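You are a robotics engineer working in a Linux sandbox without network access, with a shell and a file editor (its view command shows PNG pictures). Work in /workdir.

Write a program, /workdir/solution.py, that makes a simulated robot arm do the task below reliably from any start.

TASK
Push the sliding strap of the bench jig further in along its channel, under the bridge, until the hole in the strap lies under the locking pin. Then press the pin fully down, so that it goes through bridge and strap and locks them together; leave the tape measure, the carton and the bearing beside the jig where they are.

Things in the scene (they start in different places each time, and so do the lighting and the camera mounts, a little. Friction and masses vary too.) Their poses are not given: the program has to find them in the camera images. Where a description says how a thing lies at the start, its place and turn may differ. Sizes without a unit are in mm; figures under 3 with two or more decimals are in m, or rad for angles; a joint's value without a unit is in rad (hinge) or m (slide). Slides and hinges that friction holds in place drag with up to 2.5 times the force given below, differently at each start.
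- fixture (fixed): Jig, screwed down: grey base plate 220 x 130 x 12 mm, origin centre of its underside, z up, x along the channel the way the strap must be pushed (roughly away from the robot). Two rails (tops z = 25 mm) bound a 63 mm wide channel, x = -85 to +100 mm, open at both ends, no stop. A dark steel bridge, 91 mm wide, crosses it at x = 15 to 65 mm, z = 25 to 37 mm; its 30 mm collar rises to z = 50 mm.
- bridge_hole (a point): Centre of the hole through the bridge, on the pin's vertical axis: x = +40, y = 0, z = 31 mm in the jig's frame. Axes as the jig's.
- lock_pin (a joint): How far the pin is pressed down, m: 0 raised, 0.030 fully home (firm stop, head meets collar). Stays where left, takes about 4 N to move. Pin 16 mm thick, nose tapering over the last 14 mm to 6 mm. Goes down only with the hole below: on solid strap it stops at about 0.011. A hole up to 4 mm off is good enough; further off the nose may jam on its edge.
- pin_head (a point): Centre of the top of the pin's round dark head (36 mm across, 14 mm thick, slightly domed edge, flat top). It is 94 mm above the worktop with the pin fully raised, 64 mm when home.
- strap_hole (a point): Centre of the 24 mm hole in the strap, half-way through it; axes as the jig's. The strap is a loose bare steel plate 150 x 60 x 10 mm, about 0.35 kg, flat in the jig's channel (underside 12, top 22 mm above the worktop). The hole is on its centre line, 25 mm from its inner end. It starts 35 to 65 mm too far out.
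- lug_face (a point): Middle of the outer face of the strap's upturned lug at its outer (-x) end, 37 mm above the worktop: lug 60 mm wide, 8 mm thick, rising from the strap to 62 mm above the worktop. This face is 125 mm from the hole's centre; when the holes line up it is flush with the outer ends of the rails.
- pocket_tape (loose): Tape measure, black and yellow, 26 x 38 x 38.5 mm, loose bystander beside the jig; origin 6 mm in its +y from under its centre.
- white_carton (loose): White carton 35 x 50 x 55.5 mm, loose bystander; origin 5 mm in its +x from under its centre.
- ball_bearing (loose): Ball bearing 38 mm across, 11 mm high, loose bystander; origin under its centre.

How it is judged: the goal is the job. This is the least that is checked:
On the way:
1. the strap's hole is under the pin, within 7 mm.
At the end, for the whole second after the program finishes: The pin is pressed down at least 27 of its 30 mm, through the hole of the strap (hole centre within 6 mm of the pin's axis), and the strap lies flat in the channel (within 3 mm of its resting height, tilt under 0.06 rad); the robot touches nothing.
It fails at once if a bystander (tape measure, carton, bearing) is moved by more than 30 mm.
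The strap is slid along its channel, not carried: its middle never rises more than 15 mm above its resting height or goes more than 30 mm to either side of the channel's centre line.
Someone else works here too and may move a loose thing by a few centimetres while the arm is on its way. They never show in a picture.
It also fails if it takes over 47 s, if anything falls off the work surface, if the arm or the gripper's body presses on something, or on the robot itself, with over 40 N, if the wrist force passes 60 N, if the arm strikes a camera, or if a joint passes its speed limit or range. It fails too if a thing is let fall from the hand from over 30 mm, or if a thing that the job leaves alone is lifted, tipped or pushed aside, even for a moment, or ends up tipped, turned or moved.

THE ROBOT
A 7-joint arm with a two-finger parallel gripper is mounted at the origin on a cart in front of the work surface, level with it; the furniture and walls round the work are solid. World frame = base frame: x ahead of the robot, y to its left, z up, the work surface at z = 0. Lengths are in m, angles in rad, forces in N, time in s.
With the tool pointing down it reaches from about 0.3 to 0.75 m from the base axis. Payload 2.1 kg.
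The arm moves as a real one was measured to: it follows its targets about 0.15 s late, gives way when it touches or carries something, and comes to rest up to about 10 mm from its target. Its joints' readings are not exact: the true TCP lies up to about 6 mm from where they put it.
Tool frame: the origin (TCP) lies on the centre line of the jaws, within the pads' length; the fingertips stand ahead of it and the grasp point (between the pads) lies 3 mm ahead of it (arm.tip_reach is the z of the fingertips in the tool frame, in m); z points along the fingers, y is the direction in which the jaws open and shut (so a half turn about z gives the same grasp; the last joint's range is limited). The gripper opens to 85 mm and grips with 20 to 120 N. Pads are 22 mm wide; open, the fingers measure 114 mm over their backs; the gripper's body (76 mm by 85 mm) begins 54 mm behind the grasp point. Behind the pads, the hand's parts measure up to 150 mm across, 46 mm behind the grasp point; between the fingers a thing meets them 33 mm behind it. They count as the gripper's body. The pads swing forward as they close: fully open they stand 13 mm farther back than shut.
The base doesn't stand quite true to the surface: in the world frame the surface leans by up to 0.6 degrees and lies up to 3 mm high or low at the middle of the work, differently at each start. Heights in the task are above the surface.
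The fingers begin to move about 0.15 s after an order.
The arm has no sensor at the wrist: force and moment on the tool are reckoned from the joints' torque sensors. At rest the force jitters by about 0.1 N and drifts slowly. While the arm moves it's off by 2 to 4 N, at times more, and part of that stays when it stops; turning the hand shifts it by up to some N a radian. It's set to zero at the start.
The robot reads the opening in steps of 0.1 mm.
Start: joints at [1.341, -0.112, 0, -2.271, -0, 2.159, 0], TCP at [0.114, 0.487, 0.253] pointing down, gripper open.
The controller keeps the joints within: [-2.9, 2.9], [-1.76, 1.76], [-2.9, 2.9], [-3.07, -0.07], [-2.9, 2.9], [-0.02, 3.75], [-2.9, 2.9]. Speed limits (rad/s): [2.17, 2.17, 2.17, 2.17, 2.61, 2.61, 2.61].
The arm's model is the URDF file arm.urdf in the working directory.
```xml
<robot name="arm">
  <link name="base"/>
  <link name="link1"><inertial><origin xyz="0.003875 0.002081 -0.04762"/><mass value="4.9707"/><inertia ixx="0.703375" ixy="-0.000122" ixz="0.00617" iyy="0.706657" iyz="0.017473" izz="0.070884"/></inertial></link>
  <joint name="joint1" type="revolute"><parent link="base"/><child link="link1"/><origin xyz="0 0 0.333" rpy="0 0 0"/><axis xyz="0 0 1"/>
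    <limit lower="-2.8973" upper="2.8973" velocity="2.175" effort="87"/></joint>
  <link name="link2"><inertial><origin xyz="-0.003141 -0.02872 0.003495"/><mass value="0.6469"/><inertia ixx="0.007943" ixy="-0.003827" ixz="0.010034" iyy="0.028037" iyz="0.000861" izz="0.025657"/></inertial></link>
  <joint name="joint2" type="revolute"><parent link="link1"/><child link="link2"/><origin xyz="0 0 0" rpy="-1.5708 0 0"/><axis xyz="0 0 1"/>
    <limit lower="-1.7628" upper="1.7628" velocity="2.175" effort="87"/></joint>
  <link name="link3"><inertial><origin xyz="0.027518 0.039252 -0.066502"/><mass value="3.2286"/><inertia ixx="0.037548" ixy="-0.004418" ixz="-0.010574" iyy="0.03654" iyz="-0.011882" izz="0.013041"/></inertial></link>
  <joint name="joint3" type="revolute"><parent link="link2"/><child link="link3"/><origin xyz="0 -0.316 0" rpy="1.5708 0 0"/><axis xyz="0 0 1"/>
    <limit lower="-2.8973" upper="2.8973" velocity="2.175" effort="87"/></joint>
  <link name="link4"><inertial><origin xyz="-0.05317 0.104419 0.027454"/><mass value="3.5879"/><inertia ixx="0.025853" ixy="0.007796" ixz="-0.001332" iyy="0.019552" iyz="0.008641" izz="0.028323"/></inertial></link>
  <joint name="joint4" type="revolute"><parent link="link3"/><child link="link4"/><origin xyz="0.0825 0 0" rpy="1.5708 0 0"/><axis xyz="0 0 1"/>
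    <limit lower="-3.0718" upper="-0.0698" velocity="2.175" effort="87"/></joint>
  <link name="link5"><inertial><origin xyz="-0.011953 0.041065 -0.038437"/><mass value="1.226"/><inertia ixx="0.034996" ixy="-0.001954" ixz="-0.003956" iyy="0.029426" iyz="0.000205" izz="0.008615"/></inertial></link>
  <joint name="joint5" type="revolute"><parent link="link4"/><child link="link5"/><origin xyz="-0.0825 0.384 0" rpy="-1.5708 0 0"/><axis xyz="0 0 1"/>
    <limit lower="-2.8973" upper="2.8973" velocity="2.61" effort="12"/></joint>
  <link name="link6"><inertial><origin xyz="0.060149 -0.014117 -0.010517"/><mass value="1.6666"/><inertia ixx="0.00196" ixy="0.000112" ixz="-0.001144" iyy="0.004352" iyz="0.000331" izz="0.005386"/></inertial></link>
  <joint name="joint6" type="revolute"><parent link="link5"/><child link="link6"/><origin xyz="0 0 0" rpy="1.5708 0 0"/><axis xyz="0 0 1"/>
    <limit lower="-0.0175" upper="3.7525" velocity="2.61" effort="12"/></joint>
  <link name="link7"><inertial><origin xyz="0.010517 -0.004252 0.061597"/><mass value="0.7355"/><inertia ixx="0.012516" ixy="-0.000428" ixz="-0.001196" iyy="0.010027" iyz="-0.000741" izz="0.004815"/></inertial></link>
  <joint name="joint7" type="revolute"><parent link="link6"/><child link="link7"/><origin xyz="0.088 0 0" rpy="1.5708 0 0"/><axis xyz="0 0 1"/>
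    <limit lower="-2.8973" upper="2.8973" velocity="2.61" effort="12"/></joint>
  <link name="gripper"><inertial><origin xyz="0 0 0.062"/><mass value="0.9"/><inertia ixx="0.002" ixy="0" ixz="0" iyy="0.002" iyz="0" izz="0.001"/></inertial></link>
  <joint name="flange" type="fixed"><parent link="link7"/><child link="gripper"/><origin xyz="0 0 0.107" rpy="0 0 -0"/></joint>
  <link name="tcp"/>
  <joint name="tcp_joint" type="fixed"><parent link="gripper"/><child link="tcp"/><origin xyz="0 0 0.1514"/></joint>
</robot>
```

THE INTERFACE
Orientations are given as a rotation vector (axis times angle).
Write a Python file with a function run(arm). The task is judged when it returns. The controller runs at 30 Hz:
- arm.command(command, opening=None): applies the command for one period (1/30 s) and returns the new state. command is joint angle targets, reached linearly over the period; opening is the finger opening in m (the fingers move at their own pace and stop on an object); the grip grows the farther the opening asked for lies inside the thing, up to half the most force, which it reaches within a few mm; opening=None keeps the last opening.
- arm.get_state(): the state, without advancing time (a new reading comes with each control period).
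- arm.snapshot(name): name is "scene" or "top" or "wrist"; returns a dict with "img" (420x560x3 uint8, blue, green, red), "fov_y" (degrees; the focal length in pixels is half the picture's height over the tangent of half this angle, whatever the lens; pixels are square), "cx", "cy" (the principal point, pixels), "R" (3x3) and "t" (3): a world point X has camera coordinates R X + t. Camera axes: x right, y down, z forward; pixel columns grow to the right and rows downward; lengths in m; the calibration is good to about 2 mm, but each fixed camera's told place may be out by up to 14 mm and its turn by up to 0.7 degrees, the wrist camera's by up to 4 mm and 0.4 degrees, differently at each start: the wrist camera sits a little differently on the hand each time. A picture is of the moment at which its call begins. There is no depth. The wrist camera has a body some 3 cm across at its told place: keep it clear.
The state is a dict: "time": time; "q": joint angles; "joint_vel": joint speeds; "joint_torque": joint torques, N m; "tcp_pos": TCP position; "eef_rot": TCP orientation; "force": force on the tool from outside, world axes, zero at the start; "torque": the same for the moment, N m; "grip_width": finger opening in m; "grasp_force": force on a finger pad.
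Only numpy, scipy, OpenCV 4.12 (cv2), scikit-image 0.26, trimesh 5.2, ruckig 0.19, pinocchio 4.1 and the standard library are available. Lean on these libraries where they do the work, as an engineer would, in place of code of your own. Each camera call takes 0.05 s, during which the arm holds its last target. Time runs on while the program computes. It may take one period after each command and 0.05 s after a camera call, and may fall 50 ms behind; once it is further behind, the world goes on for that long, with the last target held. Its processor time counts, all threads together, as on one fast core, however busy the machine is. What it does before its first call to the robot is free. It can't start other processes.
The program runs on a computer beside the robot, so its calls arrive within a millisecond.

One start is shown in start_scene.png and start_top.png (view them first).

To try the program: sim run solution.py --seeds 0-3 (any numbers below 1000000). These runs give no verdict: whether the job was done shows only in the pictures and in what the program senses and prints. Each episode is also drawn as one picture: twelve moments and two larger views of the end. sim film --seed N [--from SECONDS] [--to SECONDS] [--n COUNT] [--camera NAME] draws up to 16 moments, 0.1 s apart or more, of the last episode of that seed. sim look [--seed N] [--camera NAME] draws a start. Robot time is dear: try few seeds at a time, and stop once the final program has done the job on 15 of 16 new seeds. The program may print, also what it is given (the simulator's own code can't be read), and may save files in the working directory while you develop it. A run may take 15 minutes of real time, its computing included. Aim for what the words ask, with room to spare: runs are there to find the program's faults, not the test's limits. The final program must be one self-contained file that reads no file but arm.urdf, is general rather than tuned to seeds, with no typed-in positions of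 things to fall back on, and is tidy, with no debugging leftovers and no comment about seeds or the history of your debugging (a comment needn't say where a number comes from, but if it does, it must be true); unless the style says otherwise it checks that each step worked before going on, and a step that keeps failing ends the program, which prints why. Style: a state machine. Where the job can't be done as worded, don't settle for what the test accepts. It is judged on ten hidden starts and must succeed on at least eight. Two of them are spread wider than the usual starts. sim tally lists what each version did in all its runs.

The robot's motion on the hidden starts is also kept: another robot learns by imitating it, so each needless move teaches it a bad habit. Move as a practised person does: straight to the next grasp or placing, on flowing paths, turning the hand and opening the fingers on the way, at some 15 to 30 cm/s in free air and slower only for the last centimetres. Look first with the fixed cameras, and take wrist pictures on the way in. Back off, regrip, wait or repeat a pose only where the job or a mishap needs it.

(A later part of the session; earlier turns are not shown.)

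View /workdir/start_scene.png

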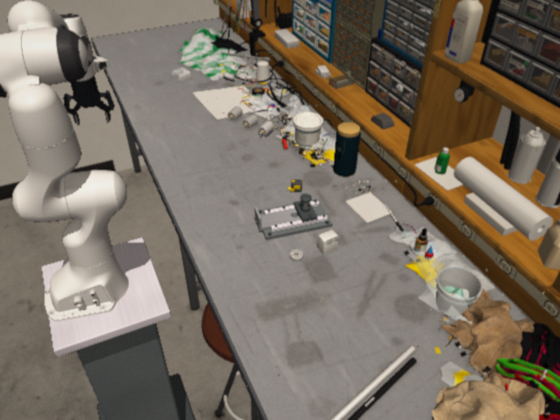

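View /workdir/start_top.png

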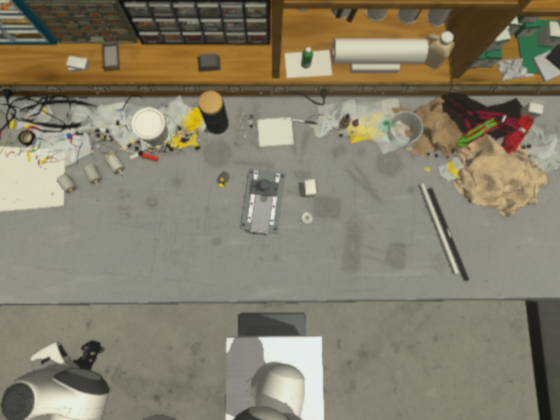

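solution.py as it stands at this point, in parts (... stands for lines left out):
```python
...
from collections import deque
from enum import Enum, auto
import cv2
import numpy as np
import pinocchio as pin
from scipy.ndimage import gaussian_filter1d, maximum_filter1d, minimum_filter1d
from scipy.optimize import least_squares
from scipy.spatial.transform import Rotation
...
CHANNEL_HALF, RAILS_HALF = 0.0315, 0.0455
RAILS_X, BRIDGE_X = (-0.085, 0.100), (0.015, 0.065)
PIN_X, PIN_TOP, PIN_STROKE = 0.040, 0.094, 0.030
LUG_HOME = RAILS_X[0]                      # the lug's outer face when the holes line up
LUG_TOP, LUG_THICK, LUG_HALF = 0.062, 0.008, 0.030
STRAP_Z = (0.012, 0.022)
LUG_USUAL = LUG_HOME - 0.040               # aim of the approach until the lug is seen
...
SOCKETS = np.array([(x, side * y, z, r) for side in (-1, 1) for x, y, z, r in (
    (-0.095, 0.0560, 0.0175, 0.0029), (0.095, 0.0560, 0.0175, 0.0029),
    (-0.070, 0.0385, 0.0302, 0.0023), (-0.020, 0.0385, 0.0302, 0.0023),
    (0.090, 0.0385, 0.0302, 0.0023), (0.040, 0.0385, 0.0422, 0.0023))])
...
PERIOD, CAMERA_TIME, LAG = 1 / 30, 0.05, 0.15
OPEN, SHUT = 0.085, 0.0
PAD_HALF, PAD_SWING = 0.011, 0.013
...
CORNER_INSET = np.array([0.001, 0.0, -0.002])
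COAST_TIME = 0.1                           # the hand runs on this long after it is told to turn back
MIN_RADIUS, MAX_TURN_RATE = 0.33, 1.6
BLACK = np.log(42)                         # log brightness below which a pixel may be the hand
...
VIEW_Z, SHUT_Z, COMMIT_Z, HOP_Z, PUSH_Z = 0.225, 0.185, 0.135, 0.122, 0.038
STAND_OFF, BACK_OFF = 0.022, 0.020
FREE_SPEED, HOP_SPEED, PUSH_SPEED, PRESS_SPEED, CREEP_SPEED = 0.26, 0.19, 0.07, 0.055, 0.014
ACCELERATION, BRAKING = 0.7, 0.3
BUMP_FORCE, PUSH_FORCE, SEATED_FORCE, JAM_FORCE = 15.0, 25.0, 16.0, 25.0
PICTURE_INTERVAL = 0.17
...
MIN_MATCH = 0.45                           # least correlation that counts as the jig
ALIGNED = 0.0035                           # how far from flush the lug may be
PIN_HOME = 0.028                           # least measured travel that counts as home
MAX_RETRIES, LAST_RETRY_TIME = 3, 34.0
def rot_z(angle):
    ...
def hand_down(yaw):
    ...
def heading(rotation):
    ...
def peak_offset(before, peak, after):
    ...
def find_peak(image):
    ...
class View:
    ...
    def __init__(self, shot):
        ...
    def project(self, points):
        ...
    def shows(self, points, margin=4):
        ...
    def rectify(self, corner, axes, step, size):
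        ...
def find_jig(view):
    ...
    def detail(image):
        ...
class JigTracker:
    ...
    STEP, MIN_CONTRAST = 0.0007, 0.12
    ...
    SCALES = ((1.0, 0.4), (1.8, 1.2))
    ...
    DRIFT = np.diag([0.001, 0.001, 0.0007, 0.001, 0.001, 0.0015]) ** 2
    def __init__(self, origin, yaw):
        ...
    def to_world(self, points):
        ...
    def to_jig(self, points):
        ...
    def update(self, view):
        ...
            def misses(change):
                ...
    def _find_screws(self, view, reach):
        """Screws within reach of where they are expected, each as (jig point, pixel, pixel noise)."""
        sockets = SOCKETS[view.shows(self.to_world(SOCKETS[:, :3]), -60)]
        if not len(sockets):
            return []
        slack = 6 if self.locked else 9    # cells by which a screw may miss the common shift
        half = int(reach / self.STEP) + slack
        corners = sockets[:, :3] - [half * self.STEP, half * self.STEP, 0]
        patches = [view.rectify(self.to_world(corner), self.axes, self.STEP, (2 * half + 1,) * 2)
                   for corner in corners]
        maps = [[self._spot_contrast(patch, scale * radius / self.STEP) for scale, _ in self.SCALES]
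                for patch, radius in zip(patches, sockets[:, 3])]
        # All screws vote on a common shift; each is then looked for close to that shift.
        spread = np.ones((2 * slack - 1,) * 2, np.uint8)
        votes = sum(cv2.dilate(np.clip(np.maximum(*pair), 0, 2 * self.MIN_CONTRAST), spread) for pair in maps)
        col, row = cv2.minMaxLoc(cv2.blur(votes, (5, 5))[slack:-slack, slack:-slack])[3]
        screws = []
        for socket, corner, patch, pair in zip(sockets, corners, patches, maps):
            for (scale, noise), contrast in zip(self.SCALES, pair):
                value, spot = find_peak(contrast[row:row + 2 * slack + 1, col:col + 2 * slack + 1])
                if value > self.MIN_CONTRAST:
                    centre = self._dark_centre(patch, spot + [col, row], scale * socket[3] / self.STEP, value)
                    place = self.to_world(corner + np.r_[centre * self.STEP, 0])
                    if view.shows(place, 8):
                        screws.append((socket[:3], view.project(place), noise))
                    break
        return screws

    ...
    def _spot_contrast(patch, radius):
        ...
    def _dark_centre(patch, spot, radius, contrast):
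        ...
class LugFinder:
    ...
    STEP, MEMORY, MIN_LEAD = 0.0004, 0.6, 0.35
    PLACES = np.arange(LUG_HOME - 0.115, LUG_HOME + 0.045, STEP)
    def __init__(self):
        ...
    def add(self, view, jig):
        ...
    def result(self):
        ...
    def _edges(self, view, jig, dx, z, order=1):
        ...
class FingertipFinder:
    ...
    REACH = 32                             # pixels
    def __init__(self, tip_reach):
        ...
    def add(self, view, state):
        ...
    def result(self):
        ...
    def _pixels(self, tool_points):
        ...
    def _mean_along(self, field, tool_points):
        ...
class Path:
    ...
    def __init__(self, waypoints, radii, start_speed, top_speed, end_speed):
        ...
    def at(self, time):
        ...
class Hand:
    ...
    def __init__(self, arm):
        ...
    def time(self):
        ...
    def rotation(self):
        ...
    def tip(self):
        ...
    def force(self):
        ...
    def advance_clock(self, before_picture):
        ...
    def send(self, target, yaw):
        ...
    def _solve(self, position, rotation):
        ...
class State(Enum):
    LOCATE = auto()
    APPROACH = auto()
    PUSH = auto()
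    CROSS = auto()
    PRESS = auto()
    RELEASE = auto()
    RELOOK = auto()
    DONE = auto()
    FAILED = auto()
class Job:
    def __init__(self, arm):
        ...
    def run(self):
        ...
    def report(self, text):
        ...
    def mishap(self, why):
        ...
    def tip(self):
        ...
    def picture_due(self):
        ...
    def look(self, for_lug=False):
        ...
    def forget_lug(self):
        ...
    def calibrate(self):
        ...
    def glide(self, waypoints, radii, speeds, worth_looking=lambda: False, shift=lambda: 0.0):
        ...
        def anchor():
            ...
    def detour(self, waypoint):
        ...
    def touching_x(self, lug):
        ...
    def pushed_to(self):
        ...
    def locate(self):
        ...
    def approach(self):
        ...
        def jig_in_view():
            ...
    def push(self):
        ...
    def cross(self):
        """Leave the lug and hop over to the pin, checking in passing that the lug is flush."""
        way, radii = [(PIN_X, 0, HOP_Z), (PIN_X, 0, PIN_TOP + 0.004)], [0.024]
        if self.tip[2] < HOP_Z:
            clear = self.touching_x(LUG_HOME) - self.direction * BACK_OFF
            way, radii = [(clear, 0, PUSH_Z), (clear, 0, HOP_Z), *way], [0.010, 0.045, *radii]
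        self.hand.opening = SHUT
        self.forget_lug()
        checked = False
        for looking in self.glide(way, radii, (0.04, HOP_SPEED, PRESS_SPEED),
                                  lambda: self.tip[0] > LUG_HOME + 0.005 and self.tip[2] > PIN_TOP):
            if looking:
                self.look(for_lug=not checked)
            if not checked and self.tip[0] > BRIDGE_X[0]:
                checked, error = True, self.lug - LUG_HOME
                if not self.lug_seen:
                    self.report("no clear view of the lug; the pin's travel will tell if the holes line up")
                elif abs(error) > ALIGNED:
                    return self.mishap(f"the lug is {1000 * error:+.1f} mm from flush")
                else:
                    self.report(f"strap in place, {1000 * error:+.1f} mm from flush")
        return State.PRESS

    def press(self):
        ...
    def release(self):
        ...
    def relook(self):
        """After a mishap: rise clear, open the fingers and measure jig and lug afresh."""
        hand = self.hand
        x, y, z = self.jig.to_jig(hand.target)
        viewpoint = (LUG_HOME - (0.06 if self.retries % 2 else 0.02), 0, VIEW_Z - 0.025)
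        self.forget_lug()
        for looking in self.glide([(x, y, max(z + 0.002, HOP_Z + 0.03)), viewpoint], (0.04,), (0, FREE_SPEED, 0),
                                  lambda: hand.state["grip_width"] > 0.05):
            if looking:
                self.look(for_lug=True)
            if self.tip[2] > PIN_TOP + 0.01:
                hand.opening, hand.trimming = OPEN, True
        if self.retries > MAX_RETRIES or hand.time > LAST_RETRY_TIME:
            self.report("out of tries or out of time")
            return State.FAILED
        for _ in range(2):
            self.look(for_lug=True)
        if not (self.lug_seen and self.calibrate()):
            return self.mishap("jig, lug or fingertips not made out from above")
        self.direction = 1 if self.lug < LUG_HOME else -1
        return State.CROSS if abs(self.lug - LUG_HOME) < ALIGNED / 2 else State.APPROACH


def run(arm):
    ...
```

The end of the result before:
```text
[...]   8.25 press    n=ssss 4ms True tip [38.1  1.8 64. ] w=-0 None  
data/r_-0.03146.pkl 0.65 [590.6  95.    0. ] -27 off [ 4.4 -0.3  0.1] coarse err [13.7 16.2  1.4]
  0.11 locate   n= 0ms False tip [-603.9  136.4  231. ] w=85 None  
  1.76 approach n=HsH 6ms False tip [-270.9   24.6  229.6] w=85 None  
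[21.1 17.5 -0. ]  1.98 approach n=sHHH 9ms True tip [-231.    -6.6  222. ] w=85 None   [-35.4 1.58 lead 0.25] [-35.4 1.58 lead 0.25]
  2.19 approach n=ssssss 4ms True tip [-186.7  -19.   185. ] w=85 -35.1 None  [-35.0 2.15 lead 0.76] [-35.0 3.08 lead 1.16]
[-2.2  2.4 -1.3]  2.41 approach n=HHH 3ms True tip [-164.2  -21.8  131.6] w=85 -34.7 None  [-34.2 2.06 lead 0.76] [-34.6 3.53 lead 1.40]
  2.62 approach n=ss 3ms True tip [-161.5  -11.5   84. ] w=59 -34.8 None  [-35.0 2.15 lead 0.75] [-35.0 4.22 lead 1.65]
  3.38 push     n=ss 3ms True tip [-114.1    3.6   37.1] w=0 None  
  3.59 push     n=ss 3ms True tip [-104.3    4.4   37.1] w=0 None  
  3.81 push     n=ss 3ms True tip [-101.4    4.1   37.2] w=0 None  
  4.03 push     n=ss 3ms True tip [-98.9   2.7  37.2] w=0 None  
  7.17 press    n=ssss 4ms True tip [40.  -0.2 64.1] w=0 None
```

```bash
cd /workdir; python - <<'E'
s=open('solution.py').read()
a="        col, row = cv2.minMaxLoc(cv2.blur(votes, (5, 5))[slack:-slack, slack:-slack])[3]\n"
assert a in s
s=s.replace(a,"""        votes = cv2.GaussianBlur(votes, (0, 0), 0.7 * slack, borderType=cv2.BORDER_CONSTANT)
        col, row = cv2.minMaxLoc(votes[slack:-slack, slack:-slack])[3]
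""")
open('solution.py','w').write(s)
E
python dev/lug.py 12 v a > o.txt; grep -E "^data|H|^\[" o.txt | cut -c1-150; echo; grep cross o.txt | grep lead | awk '{print $(NF-3),$(NF)}' | tr '\n' ' '
```

```text
data/r_+0.02835.pkl 0.72 [670.6 -43.1   0. ] -30 off [ 5.4 -1.8 -2.1] coarse err [-0.6 -3.8  6.2]
  7.05 press    n=ssHs 4ms True tip [39.8  1.9 65.3] w=0 None  
data/r_+0.03031.pkl 0.67 [618.5  98.4   0. ] 27 off [ 4.8  2.  -1.5] coarse err [ 20.2 -21.2   2.7]
data/r_+0.01508.pkl 0.75 [588.1 -25.1   0. ] 6 off [ 2.7 -0.8 -3.2] coarse err [5.1 8.4 1.6]
  6.27 cross    n=Hsssss 6ms True tip [-67.5   2.3 135.9] w=0 0.8   [1.0 1.79 lead 0.77] [1.0 1.79 lead 0.77]
data/r_+0.03475.pkl 0.65 [ 683.9 -101.4   -0. ] -24 off [ 5.8 -1.2 -1.1] coarse err [-5.3 -8.5  0.7]
data/r_-0.00349.pkl 0.71 [621.5 219.4   0. ] -15 off [ 3.1  0.4 -2.5] coarse err [ 3.5 -4.7  6.2]
  2.45 approach n=H 1ms False tip [-169.3    3.6   79.7] w=54 -56.1 None  [-56.6 1.63 lead 0.58] [-56.2 3.43 lead 1.21]
  5.33 cross    n=ssHss 5ms True tip [-72.7  -5.7 133.2] w=0 0.8   [0.6 1.99 lead 0.85] [0.6 1.99 lead 0.85]
data/r_-0.01260.pkl 0.68 [621.3  10.7   0. ] -6 off [ 3.2 -1.8 -4.5] coarse err [5.8 1.4 6.6]
data/r_+0.02484.pkl 0.78 [532.3 132.9   0. ] -12 off [-1.  -1.7  2.1] coarse err [4.4 1.7 0.3]
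  6.11 cr       n=Hsssss 4ms True tip [ 14.7   1.  121.3] w=0 None  
  6.76 relook   n=HHssssss 4ms True tip [ 32.1   6.6 148.1] w=56 8.5   [8.6 1.54 lead 0.56] [8.6 1.54 lead 0.56]
  11.22 cr       n=sHsssss 5ms True tip [ 15.4  -2.6 130.3] w=0 None  
data/r_+0.02905.pkl 0.76 [546.6   6.6  -0. ] -24 off [ 1.1 -0.7  3.5] coarse err [16.2 -7.4  1.9]
  1.82 approach n=H 7ms False tip [-279.5   71.8  224. ] w=85 None  
  5.58 cr       n=ssssHsss 5ms True tip [ 12.7   1.1 122. ] w=0 None  
  7.95 relook   n=ssssHsss 5ms True tip [-97.3  -0.7 185.2] w=84 -12.0   [-11.8 2.09 lead 0.90] [-11.8 2.72 lead 0.88]
data/r_+0.05551.pkl 0.67 [612.2  43.5   0. ] -12 off [ 0.2 -0.1  3.8] coarse err [-10.8 -12.4  -3.2]
  5.77 cross    n=sssHs 5ms True tip [-71.   -0.1 135.2] w=0 0.4   [0.6 1.92 lead 0.68] [0.6 1.92 lead 0.68]
  6.20 cross    n=sssssHs 5ms True tip [ 15.7   2.2 120.4] w=0 -0.4   [-0.6 1.57 lead 0.74] [-0.6 2.94 lead 1.57]
data/r_-0.01271.pkl 0.72 [586.1  36.2   0. ] 6 off [ 3.7 -0.9 -0.9] coarse err [7.5 1.  1.4]
data/r_+0.02171.pkl 0.78 [ 578.4 -126.6    0. ] 21 off [ 3.5 -2.4  0.7] coarse err [  4.4 -27.   -0.3]
  6.35 cross    n=ssssHs 4ms True tip [-70.7   9.8 132.7] w=0 -0.2   [-0.2 2.25 lead 1.02] [-0.2 2.25 lead 1.02]
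data/r_-0.03146.pkl 0.65 [590.6  95.    0. ] -27 off [ 4.4 -0.3  0.1] coarse err [13.7 16.2  1.4]
  1.76 approach n=HsH 7ms False tip [-270.9   24.6  229.6] w=85 None  
[21.1 17.5 -0. ]  1.98 approach n=sHHH 10ms True tip [-231.    -6.6  222. ] w=85 None   [-35.4 1.58 lead 0.25] [-35.4 1.58 lead 0.25]
[-1.3  2.2 -1.5]  2.41 approach n=sHH 3ms True tip [-165.   -21.9  131.8] w=85 -35.0 None  [-34.6 2.06 lead 0.77] [-35.0 3.89 lead 1.49]
  5.24 cross    n=ssHHH 4ms True tip [-75.5  -5.4 133.8] w=0 None   [-22.6 1.37 lead 0.10] [-22.6 1.37 lead 0.10]
  5.46 cross    n=sssHHH 6ms True tip [-32.5  -5.5 128.5] w=0 None   [-1.0 1.44 lead 0.05] [-1.0 2.20 lead 0.31]
  5.67 cross    n=sssssHH 4ms True tip [ 10.6  -1.3 122.5] w=0 -0.8   [-0.6 1.30 lead 0.34] [-1.0 2.56 lead 0.66]
  5.89 cross    n=ssssssHss 5ms True tip [ 37.   -0.4 110.8] w=0 None  

[-1.4 0.83] [-1.4 0.66] [-1.0 0.60] [-1.0 1.01] [1.0 0.77] [0.6 0.68] [0.2 0.86] [0.6 0.80] [-0.2 1.25] [0.2 1.25] [0.6 0.85] [0.6 0.64] [0.6 1.20] [-0.2 0.94] [-0.2 1.05] [-0.6 1.64] [0.6 0.68] [-0.2 1.02] [-0.6 1.57] [-0.2 0.78] [-0.2 0.75] [-0.2 1.68] [-0.2 1.02] [-0.6 0.48] [-0.6 1.35] [-22.6 0.10] [-1.0 0.31] [-1.0 0.66]
```

```bash
cd /workdir; python - <<'E'
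s=open('solution.py').read()
def rep(a,b):
    global s
    assert s.count(a)==1,a
    s=s.replace(a,b)
rep("""        self.forget_lug()
        for looking in self.glide([(x, y""","""        self.jig = JigTracker(self.jig.origin, heading(self.jig.axes))
        self.forget_lug()
        for looking in self.glide([(x, y""")
open('solution.py','w').write(s)
E
cat solution.py; awk 'length>115' solution.py
```

```text
"""Slide the jig's strap under the locking pin, then press the pin home.

The top camera finds the jig roughly. The wrist camera then tracks it by the
sockets of its screws, finds the strap's lug, and finds the fingertips (which
calibrates its own mount). The shut fingers push the lug until it is flush with
the rails, the result is checked in passing, and the same fingers press the pin.

Lengths are in m. "Jig frame": x along the channel, z up, origin under the plate.
"""
from collections import deque
from enum import Enum, auto

import cv2
import numpy as np
import pinocchio as pin
from scipy.ndimage import gaussian_filter1d, maximum_filter1d, minimum_filter1d
from scipy.optimize import least_squares
from scipy.spatial.transform import Rotation

cv2.setNumThreads(1)

# Jig, in its own frame.
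CHANNEL_HALF, RAILS_HALF = 0.0315, 0.0455
RAILS_X, BRIDGE_X = (-0.085, 0.100), (0.015, 0.065)
PIN_X, PIN_TOP, PIN_STROKE = 0.040, 0.094, 0.030
LUG_HOME = RAILS_X[0]                      # the lug's outer face when the holes line up
LUG_TOP, LUG_THICK, LUG_HALF = 0.062, 0.008, 0.030
STRAP_Z = (0.012, 0.022)
LUG_USUAL = LUG_HOME - 0.040               # aim of the approach until the lug is seen
# Screw sockets (x, y, z, radius), measured in wrist pictures.
SOCKETS = np.array([(x, side * y, z, r) for side in (-1, 1) for x, y, z, r in (
    (-0.095, 0.0560, 0.0175, 0.0029), (0.095, 0.0560, 0.0175, 0.0029),
    (-0.070, 0.0385, 0.0302, 0.0023), (-0.020, 0.0385, 0.0302, 0.0023),
    (0.090, 0.0385, 0.0302, 0.0023), (0.040, 0.0385, 0.0422, 0.0023))])

# Robot.
PERIOD, CAMERA_TIME, LAG = 1 / 30, 0.05, 0.15
OPEN, SHUT = 0.085, 0.0
PAD_HALF, PAD_SWING = 0.011, 0.013
# The pad's corner as seen lies this far inside the surfaces that touch (measured on lug and pin).
CORNER_INSET = np.array([0.001, 0.0, -0.002])
COAST_TIME = 0.1                           # the hand runs on this long after it is told to turn back
MIN_RADIUS, MAX_TURN_RATE = 0.33, 1.6
BLACK = np.log(42)                         # log brightness below which a pixel may be the hand

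# Motion; heights are those of the fingertips in the jig frame.
VIEW_Z, SHUT_Z, COMMIT_Z, HOP_Z, PUSH_Z = 0.225, 0.185, 0.135, 0.122, 0.038
STAND_OFF, BACK_OFF = 0.022, 0.020
FREE_SPEED, HOP_SPEED, PUSH_SPEED, PRESS_SPEED, CREEP_SPEED = 0.26, 0.19, 0.07, 0.055, 0.014
ACCELERATION, BRAKING = 0.7, 0.3
BUMP_FORCE, PUSH_FORCE, SEATED_FORCE, JAM_FORCE = 15.0, 25.0, 16.0, 25.0
PICTURE_INTERVAL = 0.17

# Checks.
MIN_MATCH = 0.45                           # least correlation that counts as the jig
ALIGNED = 0.0035                           # how far from flush the lug may be
PIN_HOME = 0.028                           # least measured travel that counts as home
MAX_RETRIES, LAST_RETRY_TIME = 3, 34.0


def rot_z(angle):
    return Rotation.from_rotvec([0, 0, angle]).as_matrix()


def hand_down(yaw):
    """Tool pointing down, with its x axis at the given heading."""
    return rot_z(yaw) @ np.diag([1.0, -1.0, -1.0])


def heading(rotation):
    return np.arctan2(rotation[1, 0], rotation[0, 0])


def peak_offset(before, peak, after):
    """Sub-sample place of a maximum, from a parabola through three samples."""
    return float(np.clip(0.5 * (before - after) / min(before - 2 * peak + after, -1e-9), -1, 1))


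def find_peak(image):
    """Value and sub-pixel (column, row) of an image's maximum, border excluded."""
    _, value, _, (col, row) = cv2.minMaxLoc(image[1:-1, 1:-1])
    col, row = col + 1, row + 1
    return value, np.array([col + peak_offset(*image[row, col - 1:col + 2]),
                            row + peak_offset(*image[row - 1:row + 2, col])])


# ---------------------------------------------------------------- perception

class View:
    """A calibrated picture, kept as log brightness so that contrast survives shadow."""

    def __init__(self, shot):
        grey = cv2.cvtColor(shot["img"], cv2.COLOR_BGR2GRAY).astype(np.float32)
        self.image = np.log(grey + 10)
        focal = grey.shape[0] / 2 / np.tan(np.radians(shot["fov_y"]) / 2)
        self.K = np.array([[focal, 0, shot["cx"]], [0, focal, shot["cy"]], [0, 0, 1]])
        self.R, self.t = np.asarray(shot["R"]), np.asarray(shot["t"])

    def project(self, points):
        pixels = (points @ self.R.T + self.t) @ self.K.T
        return pixels[..., :2] / pixels[..., 2:]

    def shows(self, points, margin=4):
        pixels = self.project(points)
        size = np.array(self.image.shape[::-1])
        return np.all((pixels > margin) & (pixels < size - margin), axis=-1)

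    def rectify(self, corner, axes, step, size):
        """Resample on a plane: columns run along axes[:, 0] and rows along axes[:, 1]."""
        plane = np.column_stack([self.R @ axes[:, :2] * step, self.R @ corner + self.t])
        return cv2.warpPerspective(self.image, self.K @ plane, size, borderMode=cv2.BORDER_REPLICATE,
                                   flags=cv2.WARP_INVERSE_MAP | cv2.INTER_LINEAR)


def find_jig(view):
    """Match bright rails, screws and a dark bridge over the arm's reach: (score, origin, yaw)."""
    step, cells, height = 0.003, 300, 0.028

    def detail(image):
        return image - cv2.blur(image, (11, 11))

    x, y = np.meshgrid(np.arange(-34, 39) * step, np.arange(-23, 24) * step)
    template = np.zeros(x.shape, np.float32)
    between = abs(y) < RAILS_HALF
    template[between & (x > RAILS_X[0]) & (x < RAILS_X[1])] = 0.6
    template[abs(y) < CHANNEL_HALF] = 0.0
    template[(abs(y) < CHANNEL_HALF) & (x < BRIDGE_X[0])] = 0.3
    template[between & (x > BRIDGE_X[0]) & (x < BRIDGE_X[1])] = -0.8
    for screw_x, screw_y, _, radius in SOCKETS:
        template[np.hypot(x - screw_x, y - screw_y) < 2 * radius] = -0.8
    template = detail(cv2.GaussianBlur(template, (0, 0), 1.0))
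    matches = []
    for yaw in np.radians(np.arange(-75, 76, 3)):
        axes = rot_z(yaw)
        corner = np.array([0.58, 0, height]) - axes @ [cells * step / 2, cells * step / 2, 0]
        plan = detail(view.rectify(corner, axes, step, (cells, cells)))
        score, (col, row) = find_peak(cv2.matchTemplate(plan, template, cv2.TM_CCOEFF_NORMED))
        matches.append((score, corner + axes @ [col * step - x[0, 0], row * step - y[0, 0], -height], yaw))
    return max(matches, key=lambda match: match[0])


class JigTracker:
    """The jig's pose as the wrist camera sees it, filtered over the pictures taken so far."""

    STEP, MIN_CONTRAST = 0.0007, 0.12
    # (Size in socket radii, pixel noise): the socket, or the whole head where motion blurs the socket.
    SCALES = ((1.0, 0.4), (1.8, 1.2))
    # The arm's reading errors change with posture, so the pose seems to drift between pictures.
    DRIFT = np.diag([0.001, 0.001, 0.0007, 0.001, 0.001, 0.0015]) ** 2

    def __init__(self, origin, yaw):
        self.origin, self.axes = origin, rot_z(yaw)
        self.covariance = np.diag([0.02, 0.02, 0.005, 0.008, 0.008, 0.04]) ** 2
        self.locked = False

    def to_world(self, points):
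        return np.asarray(points) @ self.axes.T + self.origin

    def to_jig(self, points):
        return (points - self.origin) @ self.axes

    def update(self, view):
        """Correct the pose with the screws in this picture; True if enough were found."""
        screws = self._find_screws(view, 0.010 if self.locked else 0.050)
        prior = np.linalg.cholesky(np.linalg.inv(self.covariance + self.DRIFT)).T
        while len(screws) >= (2 if self.locked else 4):
            points, pixels, noise = (np.array(column) for column in zip(*screws))

            def misses(change):
                axes = Rotation.from_rotvec(change[3:]).as_matrix() @ self.axes
                return (view.project(points @ axes.T + self.origin + change[:3]) - pixels) / noise[:, None]

            fit = least_squares(lambda change: np.r_[misses(change).ravel(), prior @ change],
                                np.zeros(6), method="lm", x_scale=0.01)
            errors = np.linalg.norm(misses(fit.x), axis=1)
            if errors.max() < 3:
                self.origin = self.origin + fit.x[:3]
                self.axes = Rotation.from_rotvec(fit.x[3:]).as_matrix() @ self.axes
                self.covariance = np.linalg.inv(fit.jac.T @ fit.jac)
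                self.locked = True
                return True
            del screws[errors.argmax()]
        return False

    def _find_screws(self, view, reach):
        """Screws within reach of where they are expected, each as (jig point, pixel, pixel noise)."""
        sockets = SOCKETS[view.shows(self.to_world(SOCKETS[:, :3]), -60)]
        if not len(sockets):
            return []
        slack = 6 if self.locked else 9    # cells by which a screw may miss the common shift
        half = int(reach / self.STEP) + slack
        corners = sockets[:, :3] - [half * self.STEP, half * self.STEP, 0]
        patches = [view.rectify(self.to_world(corner), self.axes, self.STEP, (2 * half + 1,) * 2)
                   for corner in corners]
        maps = [[self._spot_contrast(patch, scale * radius / self.STEP) for scale, _ in self.SCALES]
                for patch, radius in zip(patches, sockets[:, 3])]
        # All screws vote on a common shift; each is then looked for close to that shift.
        spread = np.ones((2 * slack - 1,) * 2, np.uint8)
        votes = sum(cv2.dilate(np.clip(np.maximum(*pair), 0, 2 * self.MIN_CONTRAST), spread) for pair in maps)
        votes = cv2.GaussianBlur(votes, (0, 0), 0.7 * slack, borderType=cv2.BORDER_CONSTANT)
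        col, row = cv2.minMaxLoc(votes[slack:-slack, slack:-slack])[3]
        screws = []
        for socket, corner, patch, pair in zip(sockets, corners, patches, maps):
            for (scale, noise), contrast in zip(self.SCALES, pair):
                value, spot = find_peak(contrast[row:row + 2 * slack + 1, col:col + 2 * slack + 1])
                if value > self.MIN_CONTRAST:
                    centre = self._dark_centre(patch, spot + [col, row], scale * socket[3] / self.STEP, value)
                    place = self.to_world(corner + np.r_[centre * self.STEP, 0])
                    if view.shows(place, 8):
                        screws.append((socket[:3], view.project(place), noise))
                    break
        return screws

    @staticmethod
    def _spot_contrast(patch, radius):
        """How much darker each place is than the whole of a ring round it."""
        size = int(np.ceil(1.6 * radius))
        y, x = np.mgrid[-size:size + 1, -size:size + 1]
        ring = (abs(np.hypot(x, y) - 1.5 * radius) < 0.5).astype(np.uint8)
        core = cv2.GaussianBlur(patch, (0, 0), 0.4 * radius)
        rim = cv2.erode(cv2.GaussianBlur(patch, (0, 0), 0.2 * radius), ring)
        return (rim - core) * (rim > BLACK)

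    @staticmethod
    def _dark_centre(patch, spot, radius, contrast):
        """Centroid of the dark disc at a spot."""
        y, x = np.mgrid[-11:12, -11:12]
        around = cv2.getRectSubPix(patch, x.shape, tuple(spot))
        distance = np.hypot(x, y)
        rim = around[distance < 0.5 * radius].mean() + contrast
        weight = np.clip(rim - around, 1e-6, 0.7 * contrast) * (distance < 1.4 * radius)
        return spot + [np.average(x, weights=weight), np.average(y, weights=weight)]


class LugFinder:
    """The jig-frame x of the lug's outer face, from its straight edges, pooled over pictures."""

    STEP, MEMORY, MIN_LEAD = 0.0004, 0.6, 0.35
    PLACES = np.arange(LUG_HOME - 0.115, LUG_HOME + 0.045, STEP)

    def __init__(self):
        self.scores = np.zeros(len(self.PLACES))

    def add(self, view, jig):
        front = self._edges(view, jig, 0.0006, LUG_TOP - 0.001)
        back = self._edges(view, jig, LUG_THICK - 0.0003, LUG_TOP - 0.001)
        foot = abs(self._edges(view, jig, 0, STRAP_Z[0]))
        seam = np.maximum(-self._edges(view, jig, 0, STRAP_Z[1] - 0.0005, order=2), 0)
        face_shows = jig.to_jig(-view.R.T @ view.t)[0] < self.PLACES - 0.015
        # The top is mostly brighter than what lies beside it, but shadows can reverse that.
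        top = np.maximum(front, -0.7 * front) + np.maximum(-back, 0.7 * back)
        score = (top + face_shows * (0.6 * foot + 0.8 * seam)).mean(axis=0)
        self.scores = self.MEMORY * self.scores + gaussian_filter1d(score, 1.0)

    def result(self):
        """The best place, or None while it does not stand out from all others."""
        best = 1 + self.scores[1:-1].argmax()
        rival = self.scores[abs(self.PLACES - self.PLACES[best]) > 0.004].max()
        if self.scores[best] - rival < self.MIN_LEAD:
            return None
        return self.PLACES[best] + peak_offset(*self.scores[best - 1:best + 2]) * self.STEP

    def _edges(self, view, jig, dx, z, order=1):
        """Brightness slope (or bend) along x in ten strips, scaled so that any clear edge peaks near 1."""
        half = LUG_HALF - 0.004
        plan = view.rectify(jig.to_world([self.PLACES[0] + dx, -half, z]), jig.axes, self.STEP,
                            (len(self.PLACES), int(2 * half / self.STEP)))
        strips = cv2.resize(plan, (len(self.PLACES), 10), interpolation=cv2.INTER_AREA)
        change = gaussian_filter1d(strips, 1.4, axis=1, order=order)
        clear_of_hand = minimum_filter1d(strips, 13, axis=1) > BLACK
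        return clear_of_hand * change / (maximum_filter1d(abs(change), 13, axis=1) + 0.005 / order)


class FingertipFinder:
    """Where the wrist camera sees the open fingertips, which shows how it really sits on the hand."""

    REACH = 32                             # pixels

    def __init__(self, tip_reach):
        self.corners = CORNER_INSET + [[-PAD_HALF, side * OPEN / 2, tip_reach - PAD_SWING] for side in (1, -1)]
        self.brightest = self.view = self.state = None

    def add(self, view, state):
        """Keep each pixel's maximum over the pictures, in which only the hand stays dark."""
        self.brightest = view.image if self.brightest is None else np.maximum(self.brightest, view.image)
        self.view, self.state = view, state

    def result(self):
        """The tool-frame shift of the fingertips from their nominal place, or None."""
        if self.brightest is None:
            return None
        d_row, d_col = np.gradient(cv2.GaussianBlur(self.brightest, (0, 0), 0.8))
        found = []
        for corner, outward, inward_slope in zip(self.corners, (1, -1), (d_col, -d_col)):
            end = self._mean_along(-d_row, corner + np.outer(np.linspace(0.001, 0.006, 12), [0, outward, 0]))
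            inner = self._mean_along(inward_slope, corner + np.outer(np.linspace(0.002, 0.016, 24), [1, 0, 0]))
            value, spot = find_peak(np.sqrt(np.maximum(end, 0) * np.maximum(inner, 0)))
            if value < 0.05:
                return None
            found.append(self._pixels(corner) + spot - self.REACH)
        fit = least_squares(lambda shift: (self._pixels(self.corners + shift) - found).ravel(),
                            np.zeros(3), method="lm", x_scale=0.001)
        return fit.x if np.linalg.norm(fit.x) < 0.012 else None
< truncated lines 304-357 >
...s back
        self.trimming = True
        self.clock = self.time             # the moment for which the latest target is meant
        self.history = deque([(self.clock, *self.target)], maxlen=15)

    @property
    def time(self):
        return self.state["time"]

    @property
    def rotation(self):
        return Rotation.from_rotvec(self.state["eef_rot"]).as_matrix()

    @property
    def tip(self):
        return self.state["tcp_pos"] + self.rotation @ self.tip_offset

    @property
    def force(self):
        return np.asarray(self.state["force"])

    def advance_clock(self, before_picture):
        """Time to the next target; one that will be held during a picture is aimed a little ahead."""
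        self.state = self.arm.get_state()
        previous, self.clock = self.clock, self.time + PERIOD + before_picture * CAMERA_TIME / 2
        return float(np.clip(self.clock - previous, 0, 3 * PERIOD))

    def send(self, target, yaw):
        times, *past = np.transpose(self.history)
        error = np.array([np.interp(self.time - LAG, times, axis) for axis in past]) - self.tip
        if self.trimming:
            self.trim = np.clip(self.trim + 2.0 * PERIOD * error, -0.010, 0.010)
        self.target, self.yaw = target, yaw
        self.history.append((self.clock, *target))
        rotation = hand_down(yaw)
        change = self._solve(target + self.trim - rotation @ self.tip_offset, rotation) - self.q
        allowed = 0.75 * self.model.velocityLimit * max(self.clock - times[-1], PERIOD)
        self.q = self.q + change / max(1.0, (abs(change) / allowed).max())
        tip, time = self.tip, self.time
        self.state = self.arm.command(self.q, self.opening)
        self.velocity = (self.tip - tip) / max(self.time - time, PERIOD)

    def _solve(self, position, rotation):
        """Damped Newton steps from the last joint targets, with the elbow kept upright."""
        model, q, elbow = self.model, self.q, np.eye(7)[2]
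        for _ in range(4):
            jacobian = pin.computeFrameJacobian(model, self.data, q, self.frame, pin.LOCAL_WORLD_ALIGNED)
            pose = pin.updateFramePlacement(model, self.data, self.frame)
            error = np.r_[position - pose.translation, pin.log3(rotation @ pose.rotation.T), -q[2]]
            jacobian = np.vstack([jacobian, elbow])
            step = np.linalg.solve(jacobian.T @ jacobian + 1e-4 * np.eye(7), jacobian.T @ error)
            q = np.clip(q + step, model.lowerPositionLimit + 0.03, model.upperPositionLimit - 0.03)
        return q


# ------------------------------------------------------------- state machine

class State(Enum):
    LOCATE = auto()
    APPROACH = auto()
    PUSH = auto()
    CROSS = auto()
    PRESS = auto()
    RELEASE = auto()
    RELOOK = auto()
    DONE = auto()
    FAILED = auto()


class Job:
    def __init__(self, arm):
        self.arm, self.hand = arm, Hand(arm)
        self.jig = None
        self.lug_finder, self.lug, self.lug_seen = LugFinder(), LUG_USUAL, False
        self.direction = 1                 # +1 pushes the strap in, -1 draws an overshoot back
        self.fingertips = FingertipFinder(arm.tip_reach)
        self.calibrated = False
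        self.last_picture = -np.inf
        self.retries = 0

    def run(self):
        steps = {State.LOCATE: self.locate, State.APPROACH: self.approach, State.PUSH: self.push,
                 State.CROSS: self.cross, State.PRESS: self.press, State.RELEASE: self.release,
                 State.RELOOK: self.relook}
        state = State.LOCATE
        while state in steps:
            state = steps[state]()
        self.report("strap locked" if state is State.DONE else "job not done")

    def report(self, text):
        print(f"{self.hand.time:5.1f} s: {text}")

    def mishap(self, why):
        self.report(why)
        self.retries += 1
        return State.RELOOK

    # Looking.

    @property
    def tip(self):
        """The fingertips in the jig frame."""
        return self.jig.to_jig(self.hand.tip)

    def picture_due(self):
        return self.hand.time - self.last_picture >= PICTURE_INTERVAL

    def look(self, for_lug=False):
        """Take a wrist picture and bring the estimates up to date with it."""
        state = self.arm.get_state()
        view, self.last_picture = View(self.arm.snapshot("wrist")), state["time"]
        if not self.calibrated and state["grip_width"] > OPEN - 0.001:
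            self.fingertips.add(view, state)
        self.jig.update(view)
        if for_lug and self.jig.locked:
            self.lug_finder.add(view, self.jig)
            lug = self.lug_finder.result()
            if lug is not None:
                self.lug, self.lug_seen = lug, True

    def forget_lug(self):
        self.lug_finder, self.lug_seen = LugFinder(), False

    def calibrate(self):
        """Put the hand's fingertips where the wrist camera sees them; True once that is done."""
        if not self.calibrated:
            shift = self.fingertips.result()
            if shift is not None:
                self.hand.tip_offset = self.hand.tip_offset + shift
                self.calibrated = True
        return self.calibrated

    # Moving.

    def glide(self, waypoints, radii, speeds, worth_looking=lambda: False, shift=lambda: 0.0):
        """Carry the fingertips through jig-frame waypoints at (start, top, end) speeds.

        Yields after every period, True when it is time for a picture. The path bends smoothly
        with the jig's estimate and with `shift`, an offset along the channel.
        """
        hand, jig = self.hand, self.jig
        goal = np.asarray(waypoints[-1], float)

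        def anchor():
            return np.r_[jig.to_world(goal + [shift(), 0, 0]), heading(jig.axes)]

        eased, smooth = anchor(), anchor()
        start = (hand.target - smooth[:3]) @ rot_z(smooth[3])
        path = Path([start, *(np.asarray(waypoints) - goal)], radii, *speeds)
        turn = hand.yaw - smooth[3]
        turn_time = 0.65 * path.duration
        pace = min(1.0, MAX_TURN_RATE * turn_time / (1.5 * abs(turn) + 1e-9))
        elapsed = 0.0
        while elapsed < path.duration:
            looking = self.picture_due() and worth_looking()
            dt = hand.advance_clock(looking)
            elapsed += pace * dt
            blend = 1 - np.exp(-dt / 0.13)
            eased += blend * (anchor() - eased)
            smooth += blend * (eased - smooth)
            u = min(elapsed / turn_time, 1)
            hand.send(smooth[:3] + rot_z(smooth[3]) @ path.at(elapsed),
                      smooth[3] + turn * (1 - u * u * (3 - 2 * u)))
            yield looking

    def detour(self, waypoint):
        """A waypoint, if one is needed, that keeps the straight way there clear of the robot's own base."""
        start, leg = self.hand.target, self.jig.to_world(waypoint) - self.hand.target
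        share = -(start[:2] @ leg[:2]) / (leg[:2] @ leg[:2] + 1e-9)
        nearest = start + share * leg
        radius = np.linalg.norm(nearest[:2])
        if radius > MIN_RADIUS or not 0.2 < share < 0.8:
            return []
        nearest[:2] *= (MIN_RADIUS + 0.01) / radius
        return [self.jig.to_jig(nearest)]

    def touching_x(self, lug):
        """Where the fingertips stand when they touch the lug from the side in use."""
        return lug - PAD_HALF if self.direction > 0 else lug + LUG_THICK + PAD_HALF

    def pushed_to(self):
        """The x to which the pads' leading side, as it now leans, has brought the lug's outer face."""
        along, _, down = (self.jig.axes.T @ self.hand.rotation).T
        edge = self.tip + self.direction * PAD_HALF * along
        upper = edge + down * (LUG_TOP - edge[2]) / down[2]
        return max(edge[0], upper[0]) if self.direction > 0 else min(edge[0], upper[0]) - LUG_THICK

    # The states: each returns the next one.

    def locate(self):
        """Find the jig with the top camera."""
        for _ in range(3):
            score, origin, yaw = find_jig(View(self.arm.snapshot("top")))
            if score > MIN_MATCH:
                self.jig = JigTracker(origin, yaw)
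                self.look()
                return State.APPROACH
        self.report("the jig is not to be found in the top picture")
        return State.FAILED

    def approach(self):
        """Swing over and down to just short of the lug, looking and shutting the fingers on the way."""
        hand, planned = self.hand, self.lug
        back, near = self.touching_x(planned) - self.direction * np.array([STAND_OFF, 0.006])
        above = (back, 0, min(VIEW_Z, self.tip[2]))
        detour = self.detour(above)
        way = [*detour, above, (back, 0, PUSH_Z), (near, 0, PUSH_Z)]
        radii = [0.10] * len(detour) + [0.12, STAND_OFF - 0.006]

        def jig_in_view():
            x, y, _ = self.tip
            return x > -0.29 and abs(y) < 0.15 and hand.state["grip_width"] > 0.05

        for looking in self.glide(way, radii, (0, FREE_SPEED, PUSH_SPEED), jig_in_view,
                                  lambda: self.lug - planned):
            if looking:
                self.look(for_lug=True)
            if hand.opening == OPEN and self.tip[2] < SHUT_Z:
                if self.lug_seen and self.calibrate():
                    hand.opening = SHUT
                elif self.tip[2] < COMMIT_Z:
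                    return self.mishap("jig, lug or fingertips not made out on the way in")
            if np.linalg.norm(hand.force) > BUMP_FORCE:
                return self.mishap("touched something on the way to the lug")
        self.report(f"at the lug, which is {1000 * (self.lug - LUG_HOME):+.1f} mm from flush")
        return State.PUSH

    def push(self):
        """Slide the strap, slowing as the lug comes flush with the rails' ends."""
        hand, jig = self.hand, self.jig
        deadline = hand.time + 6.0
        while True:
            to_go = self.direction * (LUG_HOME - self.pushed_to())
            pace = max(self.direction * hand.velocity @ jig.axes[:, 0], 0)
            if to_go < COAST_TIME * pace:
                return State.CROSS
            if np.linalg.norm(hand.force) > PUSH_FORCE or hand.time > deadline:
                return self.mishap(f"the strap stuck {1000 * to_go:.0f} mm short")
            looking = 0.003 < to_go < 0.022 and self.picture_due()
            dt = hand.advance_clock(looking)
            speed = np.clip(3.5 * (to_go - LAG * pace), CREEP_SPEED, PUSH_SPEED)
            _, y, z = jig.to_jig(hand.target)
            velocity = jig.axes @ [self.direction * speed, -3 * y, 3 * (PUSH_Z - z)]
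            hand.send(hand.target + velocity * dt, hand.yaw + 3 * dt * (heading(jig.axes) - hand.yaw))
            if looking:
                self.look()

    def cross(self):
        """Leave the lug and hop over to the pin, checking in passing that the lug is flush."""
        way, radii = [(PIN_X, 0, HOP_Z), (PIN_X, 0, PIN_TOP + 0.004)], [0.024]
        if self.tip[2] < HOP_Z:
            clear = self.touching_x(LUG_HOME) - self.direction * BACK_OFF
            way, radii = [(clear, 0, PUSH_Z), (clear, 0, HOP_Z), *way], [0.010, 0.045, *radii]
        self.hand.opening = SHUT
        self.forget_lug()
        checked = False
        for looking in self.glide(way, radii, (0.04, HOP_SPEED, PRESS_SPEED),
                                  lambda: self.tip[0] > LUG_HOME + 0.005 and self.tip[2] > PIN_TOP):
            if looking:
                self.look(for_lug=not checked)
            if not checked and self.tip[0] > BRIDGE_X[0]:
                checked, error = True, self.lug - LUG_HOME
                if not self.lug_seen:
                    self.report("no clear view of the lug; the pin's travel will tell if the holes line up")
                elif abs(error) > ALIGNED:
                    return self.mishap(f"the lug is {1000 * error:+.1f} mm from flush")
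                else:
                    self.report(f"strap in place, {1000 * error:+.1f} mm from flush")
        return State.PRESS

    def press(self):
        """Press until the pin stops firmly, and check how far it went."""
        hand, jig = self.hand, self.jig
        hand.trimming = False
        rest, firm_periods = hand.force[2], 0
        while firm_periods < 3:
            x, y, z = jig.to_jig(hand.target)
            if z < PIN_TOP - PIN_STROKE - 0.045:
                return self.mishap("the fingers met no firm stop")
            dt = hand.advance_clock(False)
            travel, pace = PIN_TOP - self.tip[2], -hand.velocity[2]
            # The arm gives way under load, so the target hurries while the hand is held up.
            wanted = np.interp(travel, (0.010, PIN_STROKE - 0.006), (PRESS_SPEED, 0.5 * PRESS_SPEED))
            speed = np.clip(2 * wanted - pace, CREEP_SPEED, 1.5 * PRESS_SPEED)
            hand.send(hand.target + jig.axes @ [3 * (PIN_X - x), -3 * y, -speed] * dt, hand.yaw)
            limit = SEATED_FORCE if travel > PIN_HOME else JAM_FORCE
            firm_periods = firm_periods + 1 if hand.force[2] - rest > limit and pace < 0.005 else 0
        self.look()
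        travel = PIN_TOP - self.tip[2]
        if not PIN_HOME < travel < PIN_STROKE + 0.006:
            return self.mishap(f"the press ended after {1000 * travel:.1f} mm, not on the pin's stop")
        self.report(f"pin home, pressed {1000 * travel:.1f} mm")
        return State.RELEASE

    def release(self):
        """Lift the fingers off the pin."""
        for _ in self.glide([(PIN_X, 0, PIN_TOP + 0.010)], (), (0.08, HOP_SPEED, 0)):
            pass
        if self.tip[2] < PIN_TOP - PIN_STROKE + 0.010:
            self.report("the fingers did not come clear of the pin")
            return State.FAILED
        return State.DONE

    def relook(self):
        """After a mishap: rise clear, open the fingers and measure jig and lug afresh."""
        hand = self.hand
        x, y, z = self.jig.to_jig(hand.target)
        viewpoint = (LUG_HOME - (0.06 if self.retries % 2 else 0.02), 0, VIEW_Z - 0.025)
        self.jig = JigTracker(self.jig.origin, heading(self.jig.axes))
        self.forget_lug()
        for looking in self.glide([(x, y, max(z + 0.002, HOP_Z + 0.03)), viewpoint], (0.04,), (0, FREE_SPEED, 0),
                                  lambda: hand.state["grip_width"] > 0.05):
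            if looking:
                self.look(for_lug=True)
            if self.tip[2] > PIN_TOP + 0.01:
                hand.opening, hand.trimming = OPEN, True
        if self.retries > MAX_RETRIES or hand.time > LAST_RETRY_TIME:
            self.report("out of tries or out of time")
            return State.FAILED
        for _ in range(2):
            self.look(for_lug=True)
        if not (self.lug_seen and self.calibrate()):
            return self.mishap("jig, lug or fingertips not made out from above")
        self.direction = 1 if self.lug < LUG_HOME else -1
        return State.CROSS if abs(self.lug - LUG_HOME) < ALIGNED / 2 else State.APPROACH


def run(arm):
    Job(arm).run()
```

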